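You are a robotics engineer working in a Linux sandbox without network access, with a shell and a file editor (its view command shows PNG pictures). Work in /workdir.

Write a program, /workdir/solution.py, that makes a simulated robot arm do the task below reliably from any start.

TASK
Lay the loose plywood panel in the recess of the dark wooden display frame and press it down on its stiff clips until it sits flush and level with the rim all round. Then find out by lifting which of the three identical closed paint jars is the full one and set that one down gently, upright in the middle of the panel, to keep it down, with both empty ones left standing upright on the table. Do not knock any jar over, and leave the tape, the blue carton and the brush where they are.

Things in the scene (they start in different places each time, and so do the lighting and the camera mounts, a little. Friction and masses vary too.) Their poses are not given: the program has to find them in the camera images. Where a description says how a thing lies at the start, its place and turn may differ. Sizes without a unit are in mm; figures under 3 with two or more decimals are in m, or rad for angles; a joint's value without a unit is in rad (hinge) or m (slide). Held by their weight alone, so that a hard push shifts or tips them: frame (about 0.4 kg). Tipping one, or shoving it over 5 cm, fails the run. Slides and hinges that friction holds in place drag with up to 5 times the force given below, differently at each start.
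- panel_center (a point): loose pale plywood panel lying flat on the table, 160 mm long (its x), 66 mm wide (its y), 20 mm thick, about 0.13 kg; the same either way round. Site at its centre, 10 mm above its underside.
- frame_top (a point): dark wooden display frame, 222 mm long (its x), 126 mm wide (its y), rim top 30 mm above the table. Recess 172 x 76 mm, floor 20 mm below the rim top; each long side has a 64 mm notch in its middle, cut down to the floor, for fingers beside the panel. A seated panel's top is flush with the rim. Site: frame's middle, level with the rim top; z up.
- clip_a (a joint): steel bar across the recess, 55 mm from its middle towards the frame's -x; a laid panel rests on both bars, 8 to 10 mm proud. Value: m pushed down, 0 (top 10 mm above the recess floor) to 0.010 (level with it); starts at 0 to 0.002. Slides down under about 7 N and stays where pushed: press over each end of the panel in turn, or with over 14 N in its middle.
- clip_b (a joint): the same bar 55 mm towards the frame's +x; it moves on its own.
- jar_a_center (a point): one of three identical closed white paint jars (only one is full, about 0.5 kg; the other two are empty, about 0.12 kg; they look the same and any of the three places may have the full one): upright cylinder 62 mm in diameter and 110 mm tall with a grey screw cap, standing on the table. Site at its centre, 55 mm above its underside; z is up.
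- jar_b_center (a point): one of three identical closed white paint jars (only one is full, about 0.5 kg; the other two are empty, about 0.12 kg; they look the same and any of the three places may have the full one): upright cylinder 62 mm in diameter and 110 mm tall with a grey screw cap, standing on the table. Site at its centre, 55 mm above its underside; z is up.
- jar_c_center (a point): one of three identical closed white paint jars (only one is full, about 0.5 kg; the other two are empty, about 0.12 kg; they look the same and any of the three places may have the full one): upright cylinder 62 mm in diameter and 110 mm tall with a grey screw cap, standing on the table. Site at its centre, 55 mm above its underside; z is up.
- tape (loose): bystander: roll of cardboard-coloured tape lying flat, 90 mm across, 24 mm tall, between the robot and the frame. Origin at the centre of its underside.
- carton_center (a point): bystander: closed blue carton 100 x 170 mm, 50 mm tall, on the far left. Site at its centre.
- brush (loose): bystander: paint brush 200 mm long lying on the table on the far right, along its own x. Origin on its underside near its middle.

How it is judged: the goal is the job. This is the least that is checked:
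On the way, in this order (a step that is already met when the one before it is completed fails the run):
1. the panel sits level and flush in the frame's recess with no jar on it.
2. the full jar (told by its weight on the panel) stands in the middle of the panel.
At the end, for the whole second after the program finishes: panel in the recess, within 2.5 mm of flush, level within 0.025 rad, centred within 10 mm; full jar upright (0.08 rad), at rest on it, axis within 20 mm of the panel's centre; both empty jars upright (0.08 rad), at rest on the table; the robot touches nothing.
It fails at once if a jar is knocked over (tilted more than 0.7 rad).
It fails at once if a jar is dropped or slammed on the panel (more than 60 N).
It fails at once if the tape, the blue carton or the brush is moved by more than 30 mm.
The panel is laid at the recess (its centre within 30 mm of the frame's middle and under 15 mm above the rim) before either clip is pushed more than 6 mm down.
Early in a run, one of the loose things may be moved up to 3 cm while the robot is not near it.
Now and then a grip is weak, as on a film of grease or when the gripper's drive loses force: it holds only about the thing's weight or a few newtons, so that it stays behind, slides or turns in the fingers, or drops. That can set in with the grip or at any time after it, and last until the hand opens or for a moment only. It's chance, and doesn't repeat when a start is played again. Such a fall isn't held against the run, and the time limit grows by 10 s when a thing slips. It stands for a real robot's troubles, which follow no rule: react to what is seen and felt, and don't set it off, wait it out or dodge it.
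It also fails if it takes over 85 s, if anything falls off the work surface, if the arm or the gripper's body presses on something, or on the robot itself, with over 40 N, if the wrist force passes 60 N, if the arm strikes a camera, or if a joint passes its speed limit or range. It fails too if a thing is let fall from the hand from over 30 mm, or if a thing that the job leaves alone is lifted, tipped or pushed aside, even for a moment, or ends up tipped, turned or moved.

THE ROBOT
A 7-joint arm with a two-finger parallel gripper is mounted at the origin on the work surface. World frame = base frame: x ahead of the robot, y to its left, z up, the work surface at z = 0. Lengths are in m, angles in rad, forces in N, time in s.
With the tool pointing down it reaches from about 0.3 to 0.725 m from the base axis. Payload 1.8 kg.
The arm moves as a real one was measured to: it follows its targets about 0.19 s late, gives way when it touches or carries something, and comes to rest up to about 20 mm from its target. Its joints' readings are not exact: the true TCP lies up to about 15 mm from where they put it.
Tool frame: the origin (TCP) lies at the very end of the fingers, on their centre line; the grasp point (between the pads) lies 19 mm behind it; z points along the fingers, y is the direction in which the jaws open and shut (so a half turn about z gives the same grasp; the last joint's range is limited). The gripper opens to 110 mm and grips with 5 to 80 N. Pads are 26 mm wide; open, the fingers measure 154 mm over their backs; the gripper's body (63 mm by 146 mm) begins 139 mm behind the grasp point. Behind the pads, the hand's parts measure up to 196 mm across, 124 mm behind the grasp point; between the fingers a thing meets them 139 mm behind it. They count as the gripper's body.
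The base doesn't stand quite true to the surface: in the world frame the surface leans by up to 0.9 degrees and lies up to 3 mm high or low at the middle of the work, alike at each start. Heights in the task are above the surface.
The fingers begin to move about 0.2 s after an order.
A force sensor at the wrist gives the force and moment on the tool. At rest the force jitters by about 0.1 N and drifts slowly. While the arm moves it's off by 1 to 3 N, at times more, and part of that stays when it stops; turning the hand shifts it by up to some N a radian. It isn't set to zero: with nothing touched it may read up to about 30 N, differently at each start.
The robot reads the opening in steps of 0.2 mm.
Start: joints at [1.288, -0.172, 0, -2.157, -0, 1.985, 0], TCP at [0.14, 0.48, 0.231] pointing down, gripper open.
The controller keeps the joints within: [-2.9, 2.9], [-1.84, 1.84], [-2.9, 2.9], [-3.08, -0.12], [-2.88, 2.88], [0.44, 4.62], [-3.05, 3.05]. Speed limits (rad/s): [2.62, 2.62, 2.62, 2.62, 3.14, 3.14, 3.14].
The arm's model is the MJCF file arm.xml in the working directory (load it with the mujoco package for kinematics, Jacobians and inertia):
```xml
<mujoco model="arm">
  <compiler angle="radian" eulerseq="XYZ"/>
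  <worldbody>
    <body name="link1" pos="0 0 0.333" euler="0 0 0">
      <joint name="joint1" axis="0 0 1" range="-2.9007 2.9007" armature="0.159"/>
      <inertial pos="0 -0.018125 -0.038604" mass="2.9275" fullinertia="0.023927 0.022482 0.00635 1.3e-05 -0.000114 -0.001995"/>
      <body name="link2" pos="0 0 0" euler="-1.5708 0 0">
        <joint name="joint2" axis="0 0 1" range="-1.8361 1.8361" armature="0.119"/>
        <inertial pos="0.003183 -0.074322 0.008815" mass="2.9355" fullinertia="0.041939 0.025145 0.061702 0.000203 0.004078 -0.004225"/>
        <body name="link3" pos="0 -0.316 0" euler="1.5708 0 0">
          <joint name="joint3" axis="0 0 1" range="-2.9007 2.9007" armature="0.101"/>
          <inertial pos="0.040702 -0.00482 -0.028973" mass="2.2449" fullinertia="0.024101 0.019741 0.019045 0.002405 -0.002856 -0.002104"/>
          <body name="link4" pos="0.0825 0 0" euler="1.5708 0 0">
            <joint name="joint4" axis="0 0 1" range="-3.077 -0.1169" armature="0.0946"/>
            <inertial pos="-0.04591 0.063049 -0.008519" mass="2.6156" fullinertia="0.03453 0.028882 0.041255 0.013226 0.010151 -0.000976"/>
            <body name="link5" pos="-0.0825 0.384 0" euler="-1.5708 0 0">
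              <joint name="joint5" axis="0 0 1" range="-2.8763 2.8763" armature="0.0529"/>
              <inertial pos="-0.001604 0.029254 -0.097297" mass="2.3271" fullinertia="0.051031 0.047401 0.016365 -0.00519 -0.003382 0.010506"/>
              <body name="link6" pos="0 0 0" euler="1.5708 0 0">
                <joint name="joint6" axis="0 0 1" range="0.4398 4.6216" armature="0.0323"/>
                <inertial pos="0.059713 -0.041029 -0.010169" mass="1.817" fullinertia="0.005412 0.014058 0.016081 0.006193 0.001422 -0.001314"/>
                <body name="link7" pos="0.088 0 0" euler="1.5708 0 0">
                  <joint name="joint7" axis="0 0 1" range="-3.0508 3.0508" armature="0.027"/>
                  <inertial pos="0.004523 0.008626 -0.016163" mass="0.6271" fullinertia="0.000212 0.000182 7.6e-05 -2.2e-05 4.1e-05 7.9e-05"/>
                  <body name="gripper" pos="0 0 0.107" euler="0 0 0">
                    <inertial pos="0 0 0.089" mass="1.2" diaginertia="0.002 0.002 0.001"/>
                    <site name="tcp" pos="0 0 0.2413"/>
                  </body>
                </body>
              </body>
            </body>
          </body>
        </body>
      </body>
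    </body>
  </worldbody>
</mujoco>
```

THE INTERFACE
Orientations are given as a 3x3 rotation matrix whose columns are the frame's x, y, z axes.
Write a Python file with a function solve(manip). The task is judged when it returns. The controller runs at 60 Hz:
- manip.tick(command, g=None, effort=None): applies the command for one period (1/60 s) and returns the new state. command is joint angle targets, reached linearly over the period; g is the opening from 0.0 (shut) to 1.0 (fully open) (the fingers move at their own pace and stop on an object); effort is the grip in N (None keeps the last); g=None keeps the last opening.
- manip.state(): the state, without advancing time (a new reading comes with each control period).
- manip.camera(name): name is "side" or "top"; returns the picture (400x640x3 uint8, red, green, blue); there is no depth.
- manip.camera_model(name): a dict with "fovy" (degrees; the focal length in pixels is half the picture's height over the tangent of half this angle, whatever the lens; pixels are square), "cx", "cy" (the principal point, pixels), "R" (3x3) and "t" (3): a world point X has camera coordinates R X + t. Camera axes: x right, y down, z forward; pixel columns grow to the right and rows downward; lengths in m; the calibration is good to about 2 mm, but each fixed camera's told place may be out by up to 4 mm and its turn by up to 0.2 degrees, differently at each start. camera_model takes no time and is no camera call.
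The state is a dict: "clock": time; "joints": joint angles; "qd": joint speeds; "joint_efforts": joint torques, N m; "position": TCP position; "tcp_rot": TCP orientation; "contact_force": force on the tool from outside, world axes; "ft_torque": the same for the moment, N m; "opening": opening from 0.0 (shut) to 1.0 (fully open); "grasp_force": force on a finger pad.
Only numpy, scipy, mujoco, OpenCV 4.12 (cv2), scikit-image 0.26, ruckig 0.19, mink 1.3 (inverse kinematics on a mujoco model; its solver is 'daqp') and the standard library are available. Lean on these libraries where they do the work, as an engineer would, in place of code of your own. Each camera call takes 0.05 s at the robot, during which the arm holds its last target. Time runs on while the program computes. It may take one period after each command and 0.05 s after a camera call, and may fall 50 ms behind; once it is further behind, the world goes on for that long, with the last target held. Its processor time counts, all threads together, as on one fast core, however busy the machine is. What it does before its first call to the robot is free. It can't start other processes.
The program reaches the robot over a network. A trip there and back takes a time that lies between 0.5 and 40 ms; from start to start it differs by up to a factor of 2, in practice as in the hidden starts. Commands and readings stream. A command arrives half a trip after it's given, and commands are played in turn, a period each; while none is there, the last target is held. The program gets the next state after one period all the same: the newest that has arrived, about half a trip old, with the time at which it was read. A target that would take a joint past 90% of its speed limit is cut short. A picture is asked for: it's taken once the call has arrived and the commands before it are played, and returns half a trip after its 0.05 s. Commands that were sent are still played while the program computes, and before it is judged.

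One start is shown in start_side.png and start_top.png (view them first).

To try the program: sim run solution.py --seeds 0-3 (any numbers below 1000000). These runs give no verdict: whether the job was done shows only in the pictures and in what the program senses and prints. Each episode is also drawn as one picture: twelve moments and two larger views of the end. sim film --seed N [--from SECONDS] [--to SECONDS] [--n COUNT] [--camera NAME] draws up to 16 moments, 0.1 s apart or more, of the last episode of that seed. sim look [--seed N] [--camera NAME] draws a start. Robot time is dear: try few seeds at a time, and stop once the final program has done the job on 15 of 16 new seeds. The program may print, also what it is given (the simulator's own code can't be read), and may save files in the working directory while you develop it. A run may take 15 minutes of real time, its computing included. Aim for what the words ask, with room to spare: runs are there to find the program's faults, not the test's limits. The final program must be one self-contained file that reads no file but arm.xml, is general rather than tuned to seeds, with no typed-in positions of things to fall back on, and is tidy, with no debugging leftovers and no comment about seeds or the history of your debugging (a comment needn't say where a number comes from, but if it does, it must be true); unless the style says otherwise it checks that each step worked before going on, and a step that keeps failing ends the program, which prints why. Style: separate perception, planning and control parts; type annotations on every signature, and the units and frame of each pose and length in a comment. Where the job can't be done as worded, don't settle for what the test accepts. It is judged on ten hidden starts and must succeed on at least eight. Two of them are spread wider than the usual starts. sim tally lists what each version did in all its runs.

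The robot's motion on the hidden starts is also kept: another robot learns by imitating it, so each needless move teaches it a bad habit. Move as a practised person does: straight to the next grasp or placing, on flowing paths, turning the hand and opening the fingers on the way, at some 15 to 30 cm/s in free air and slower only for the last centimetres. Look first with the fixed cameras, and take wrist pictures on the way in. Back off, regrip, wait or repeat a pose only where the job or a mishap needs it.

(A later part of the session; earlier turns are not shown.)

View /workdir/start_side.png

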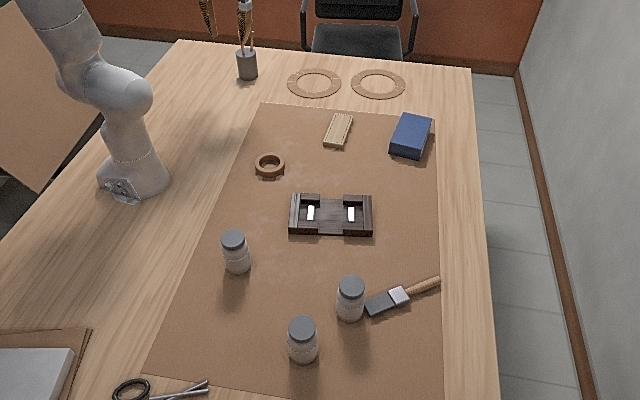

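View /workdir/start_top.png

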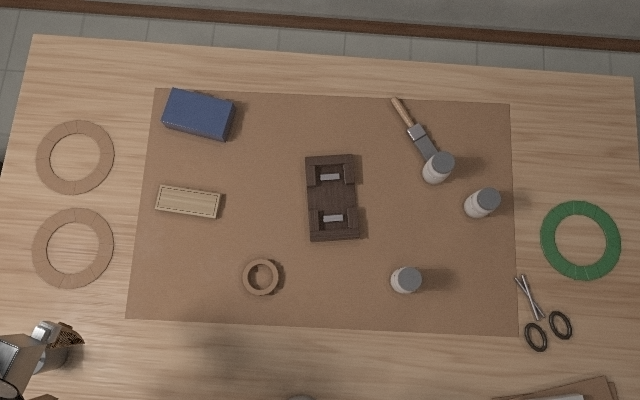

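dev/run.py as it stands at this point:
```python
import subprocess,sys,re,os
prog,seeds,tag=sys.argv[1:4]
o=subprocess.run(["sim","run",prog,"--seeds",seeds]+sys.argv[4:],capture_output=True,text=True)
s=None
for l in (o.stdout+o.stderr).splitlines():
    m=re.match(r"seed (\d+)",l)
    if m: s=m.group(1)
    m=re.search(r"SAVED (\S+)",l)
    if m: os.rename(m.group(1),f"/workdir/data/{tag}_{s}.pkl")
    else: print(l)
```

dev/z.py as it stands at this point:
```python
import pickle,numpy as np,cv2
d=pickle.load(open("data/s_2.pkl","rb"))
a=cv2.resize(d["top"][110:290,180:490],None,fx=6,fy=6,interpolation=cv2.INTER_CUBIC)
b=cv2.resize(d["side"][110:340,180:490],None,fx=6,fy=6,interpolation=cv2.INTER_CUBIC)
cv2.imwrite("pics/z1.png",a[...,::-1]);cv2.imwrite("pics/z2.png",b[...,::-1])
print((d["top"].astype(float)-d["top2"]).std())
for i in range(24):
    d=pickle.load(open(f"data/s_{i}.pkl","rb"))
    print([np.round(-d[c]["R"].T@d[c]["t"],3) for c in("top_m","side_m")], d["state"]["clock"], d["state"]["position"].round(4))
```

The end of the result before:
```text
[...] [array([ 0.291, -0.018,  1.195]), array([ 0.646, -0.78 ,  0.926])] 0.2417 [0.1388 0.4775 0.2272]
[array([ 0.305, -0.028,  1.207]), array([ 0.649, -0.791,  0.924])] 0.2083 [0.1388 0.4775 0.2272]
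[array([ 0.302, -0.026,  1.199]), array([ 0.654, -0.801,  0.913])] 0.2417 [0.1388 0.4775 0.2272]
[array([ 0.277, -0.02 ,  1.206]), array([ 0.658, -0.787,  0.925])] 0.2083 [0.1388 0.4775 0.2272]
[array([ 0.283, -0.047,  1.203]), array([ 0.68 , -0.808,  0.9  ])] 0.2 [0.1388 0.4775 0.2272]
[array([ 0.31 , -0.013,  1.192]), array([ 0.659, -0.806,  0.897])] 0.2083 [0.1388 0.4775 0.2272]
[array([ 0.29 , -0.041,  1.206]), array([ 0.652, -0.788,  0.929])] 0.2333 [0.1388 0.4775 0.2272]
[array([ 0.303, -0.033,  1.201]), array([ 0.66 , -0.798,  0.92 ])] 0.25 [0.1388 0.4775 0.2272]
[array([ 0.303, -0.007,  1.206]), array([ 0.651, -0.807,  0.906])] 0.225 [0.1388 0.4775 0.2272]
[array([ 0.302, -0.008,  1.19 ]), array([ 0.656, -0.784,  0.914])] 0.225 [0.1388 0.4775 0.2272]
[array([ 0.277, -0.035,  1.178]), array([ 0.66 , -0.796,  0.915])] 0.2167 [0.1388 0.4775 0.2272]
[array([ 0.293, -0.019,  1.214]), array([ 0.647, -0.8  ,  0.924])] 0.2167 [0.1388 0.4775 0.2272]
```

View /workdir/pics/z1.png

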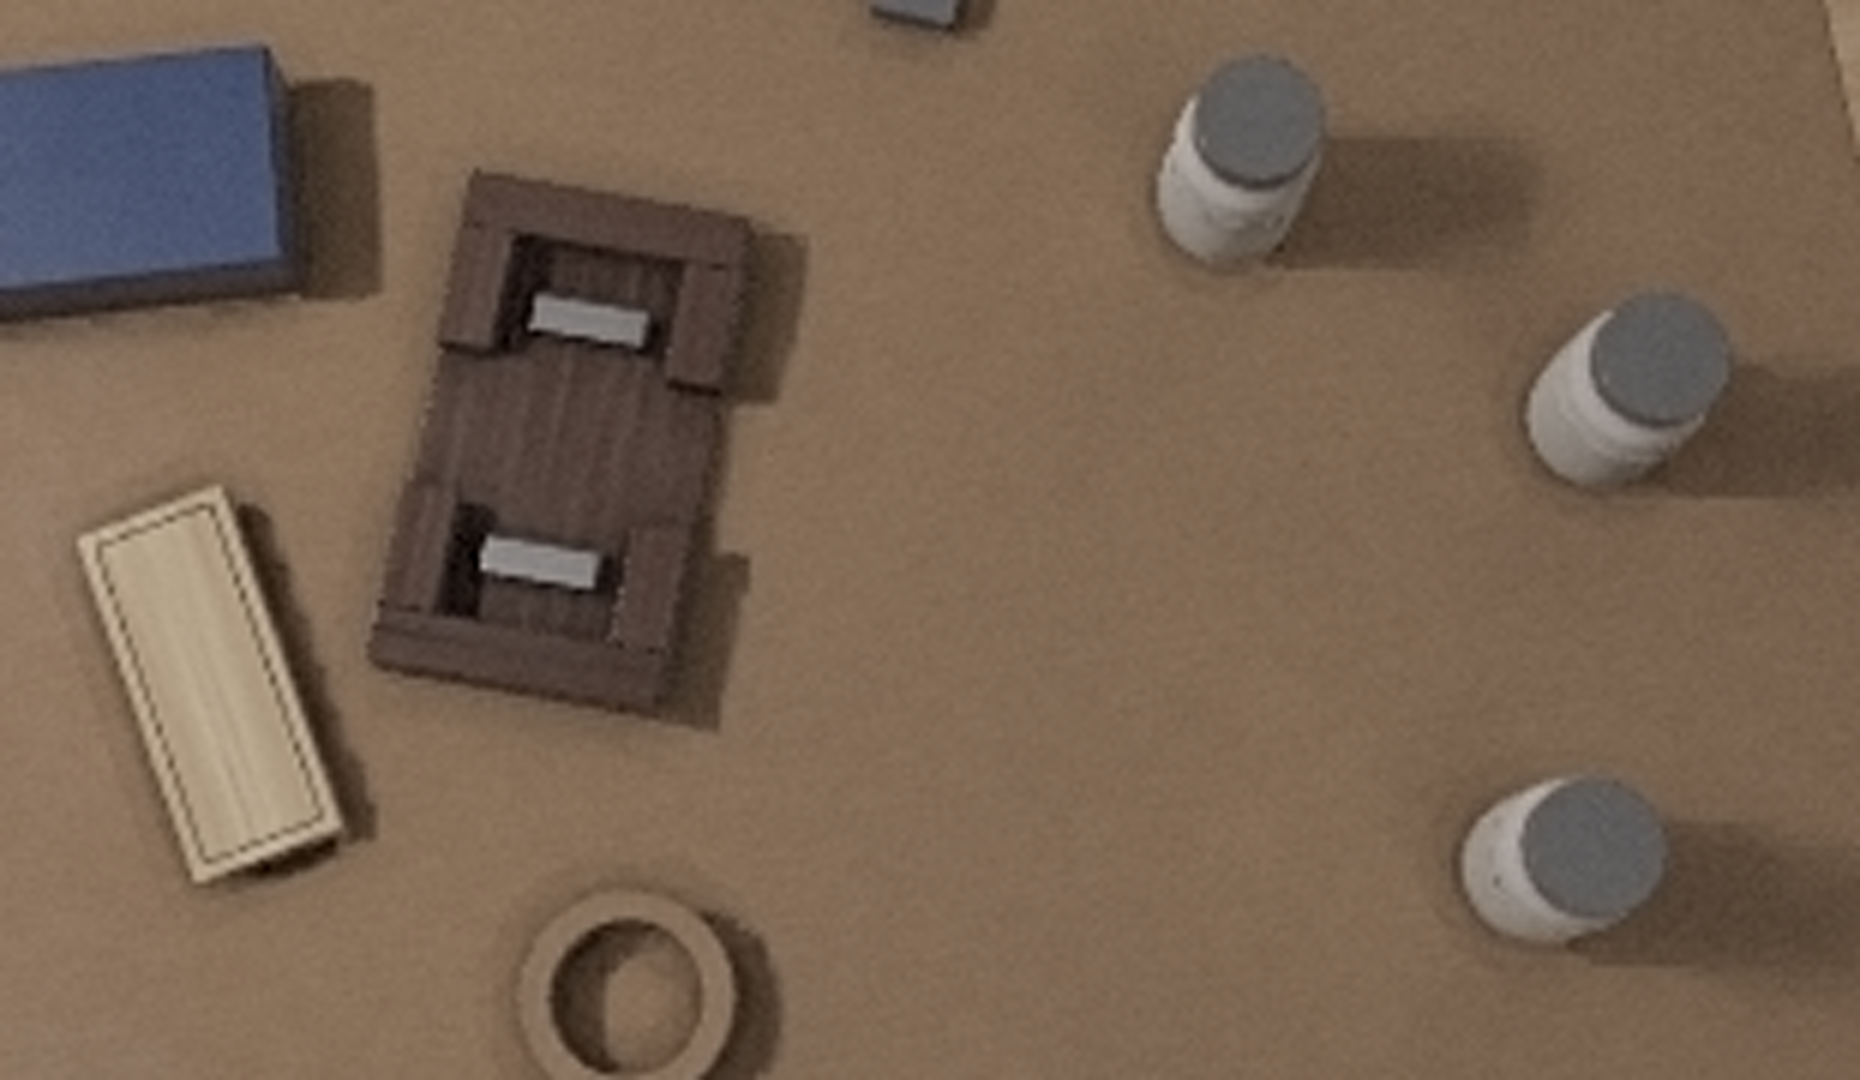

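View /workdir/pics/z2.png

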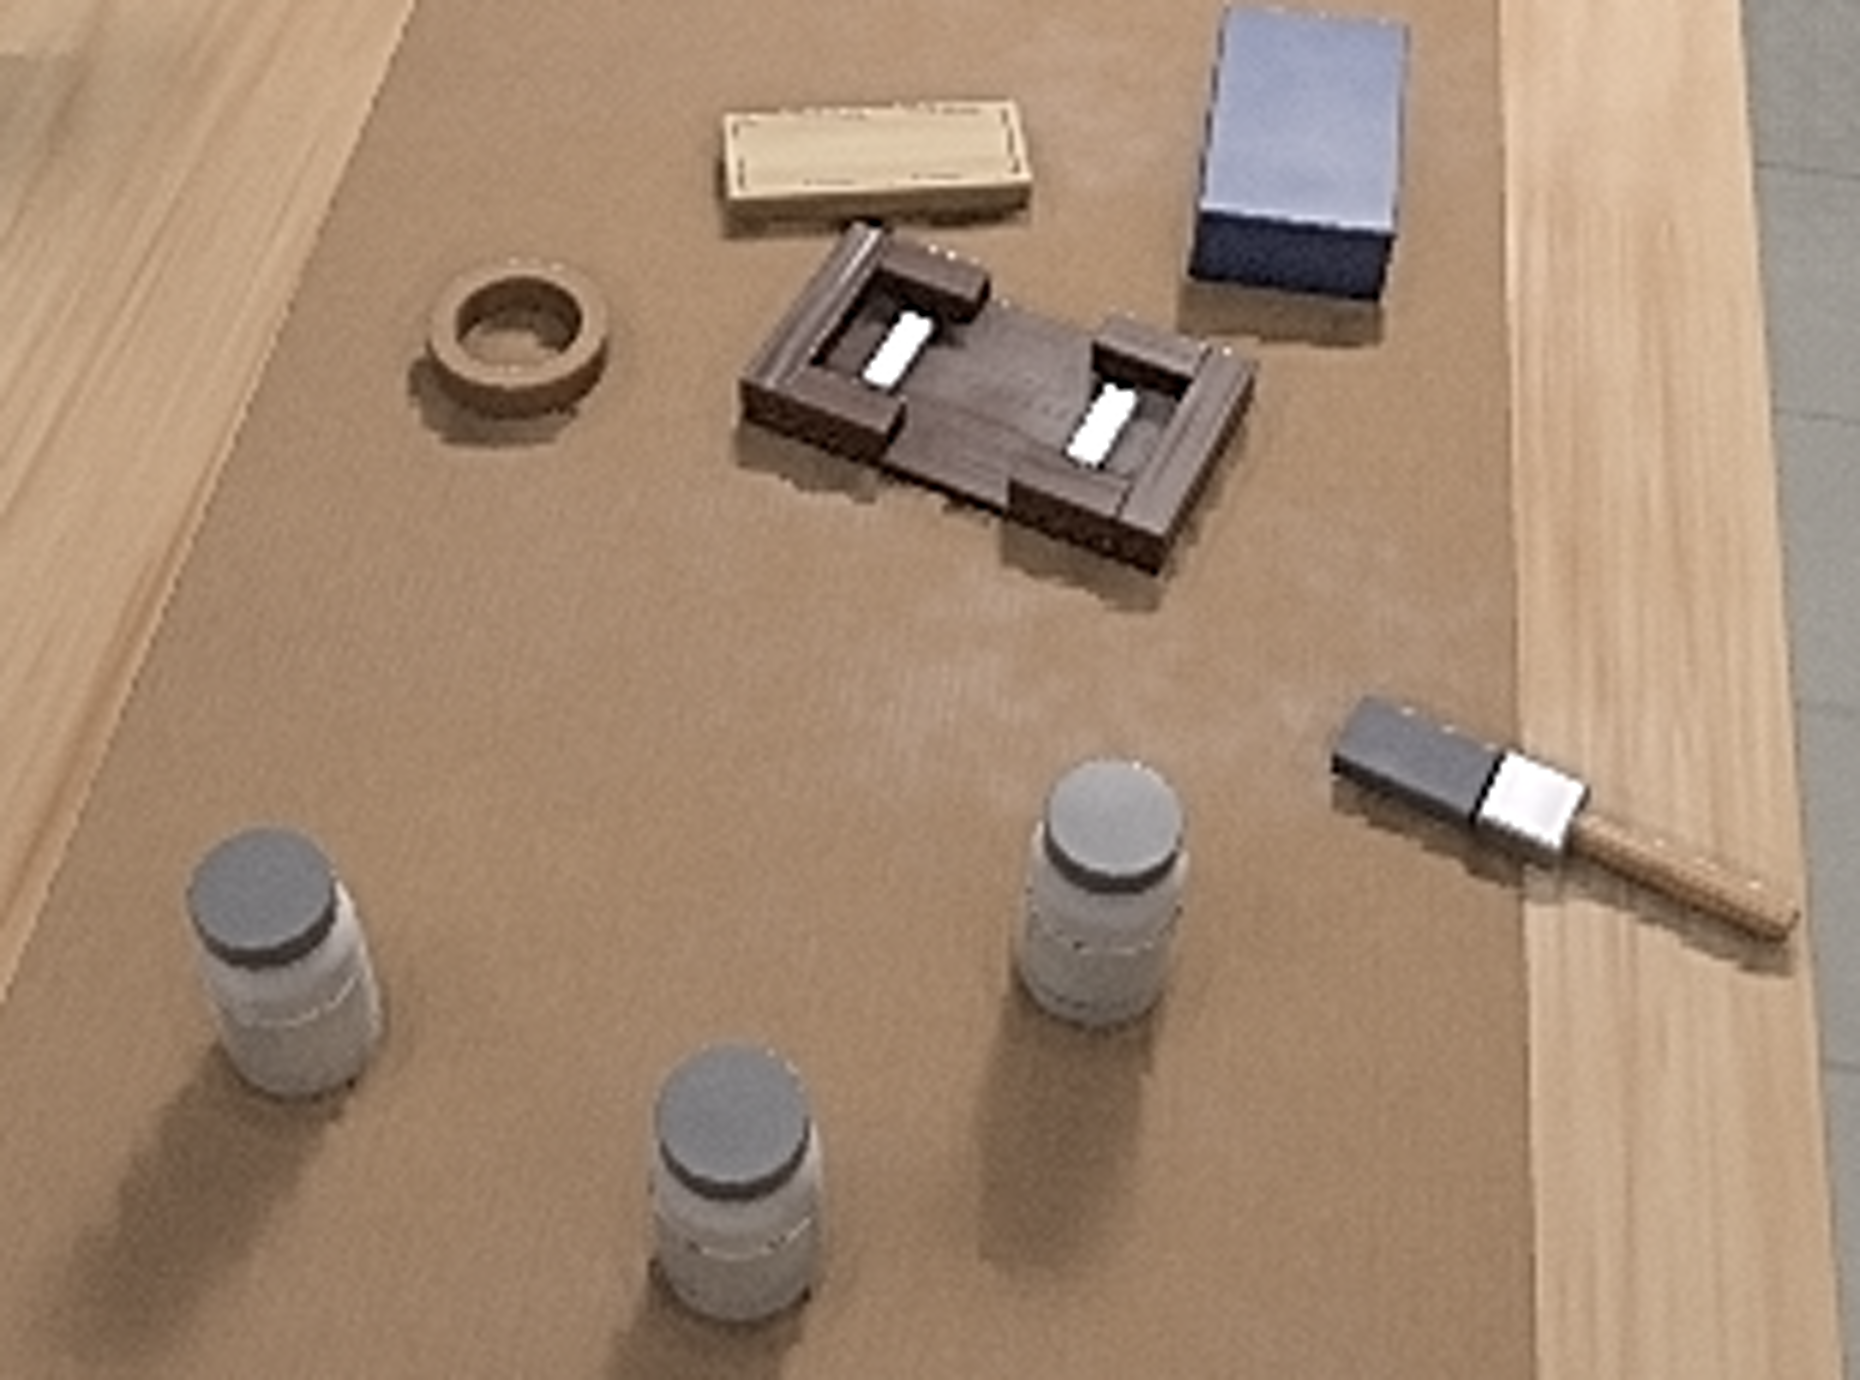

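```bash
cd /workdir; cat > dev/probe1.py <<'E'
import numpy as np, pickle, time, mujoco
from scipy.spatial.transform import Rotation as Rot
m=mujoco.MjModel.from_xml_path("arm.xml"); d=mujoco.MjData(m)
def fk(q):
    d.qpos[:]=q; mujoco.mj_kinematics(m,d); mujoco.mj_comPos(m,d)
    J=np.zeros((6,7)); mujoco.mj_jacSite(m,d,J[:3],J[3:],0)
    return d.site_xpos[0].copy(), d.site_xmat[0].reshape(3,3).copy(), J
def down(y): return np.array([[np.cos(y),np.sin(y),0],[np.sin(y),-np.cos(y),0],[0,0,-1.]])
def ik(q,p,R):
    q=q.copy()
    for _ in range(4):
        a,b,J=fk(q); e=np.r_[p-a,Rot.from_matrix(R@b.T).as_rotvec()]
        idx=[0,1,3,4,5,6]; q[idx]+=np.linalg.solve(J[:,idx],e)
    return q
def solve(manip):
    log=[];shots=[]
    q=np.array([1.288,-0.172,0,-2.157,0,1.985,0]); p,R,_=fk(q); yaw=1.288
    def shot():
        shots.append(dict(top=manip.camera("top"),side=manip.camera("side"),state=manip.state()))
    shot()
    for tgt,y,g,T in [((.48,.33,.16),.6,1,2),((.5,.15,.16),0,.6,1.5),((.52,0,.15),0,.6,1.5),((.52,0,.15),0,0,.3),((.5,-.25,.17),-1.2,1,2),((.4,-.3,.17),.5,1,2),((.66,-.1,.17),0,1,2),((.66,-.1,.19),0,1,2),((.66,-.11,.19),0,1,1)]:
        n=int(T*60); tgt=np.array(tgt)
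        for i in range(n+50):
            u=min(1,(i+1)/n); s=u**3*(10-15*u+6*u*u)
            q=ik(q,p+(tgt-p)*s,down(yaw+(y-yaw)*s)); log.append((q.copy(),manip.tick(q,g)))
        p,yaw=tgt,y; shot()
    fn="/workdir/data/tmp_%d.pkl"%time.time_ns()
    pickle.dump(dict(log=log,shots=shots,top_m=manip.camera_model("top"),side_m=manip.camera_model("side")),open(fn,"wb"))
    print("SAVED",fn)
E
python dev/run.py dev/probe1.py 2-3 p1; python -c "import matplotlib; print(matplotlib.__version__)"
cat > dev/z.py <<'E'
import pickle,numpy as np,cv2
d=pickle.load(open("data/p1_2.pkl","rb"))
S=[d["shots"][i] for i in (1,2,3,5,6,7)]
for c in("top","side"):
    cv2.imwrite(f"pics/z_{c}.png",np.vstack([np.hstack([s[c] for s in S[3*r:3*r+3]]) for r in range(2)])[...,::-1])
E
python dev/z.py
```

View /workdir/pics/z_top.png

View /workdir/pics/z_side.png

```text
seed 2: ran (24.83 s, 0.07 s of it while the program computed)
  peaks (forces smoothed over 0.04 s; joint_speed as a share of its limit): {'wrist_N': 1.1, 'joint_speed': 0.55}
  printed:
seed 3: ran (24.51 s)
  peaks (forces smoothed over 0.04 s; joint_speed as a share of its limit): {'wrist_N': 1.11, 'joint_speed': 0.55}
  printed:
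seed 2 drawn, picture: /workdir/pics/film_28_2.png
seed 3 drawn, picture: /workdir/pics/film_28_3.png
2 run
Traceback (most recent call last):
  File "<string>", line 1, in <module>
    import matplotlib; print(matplotlib.__version__)
    ^^^^^^^^^^^^^^^^^
ModuleNotFoundError: No module named 'matplotlib'
```

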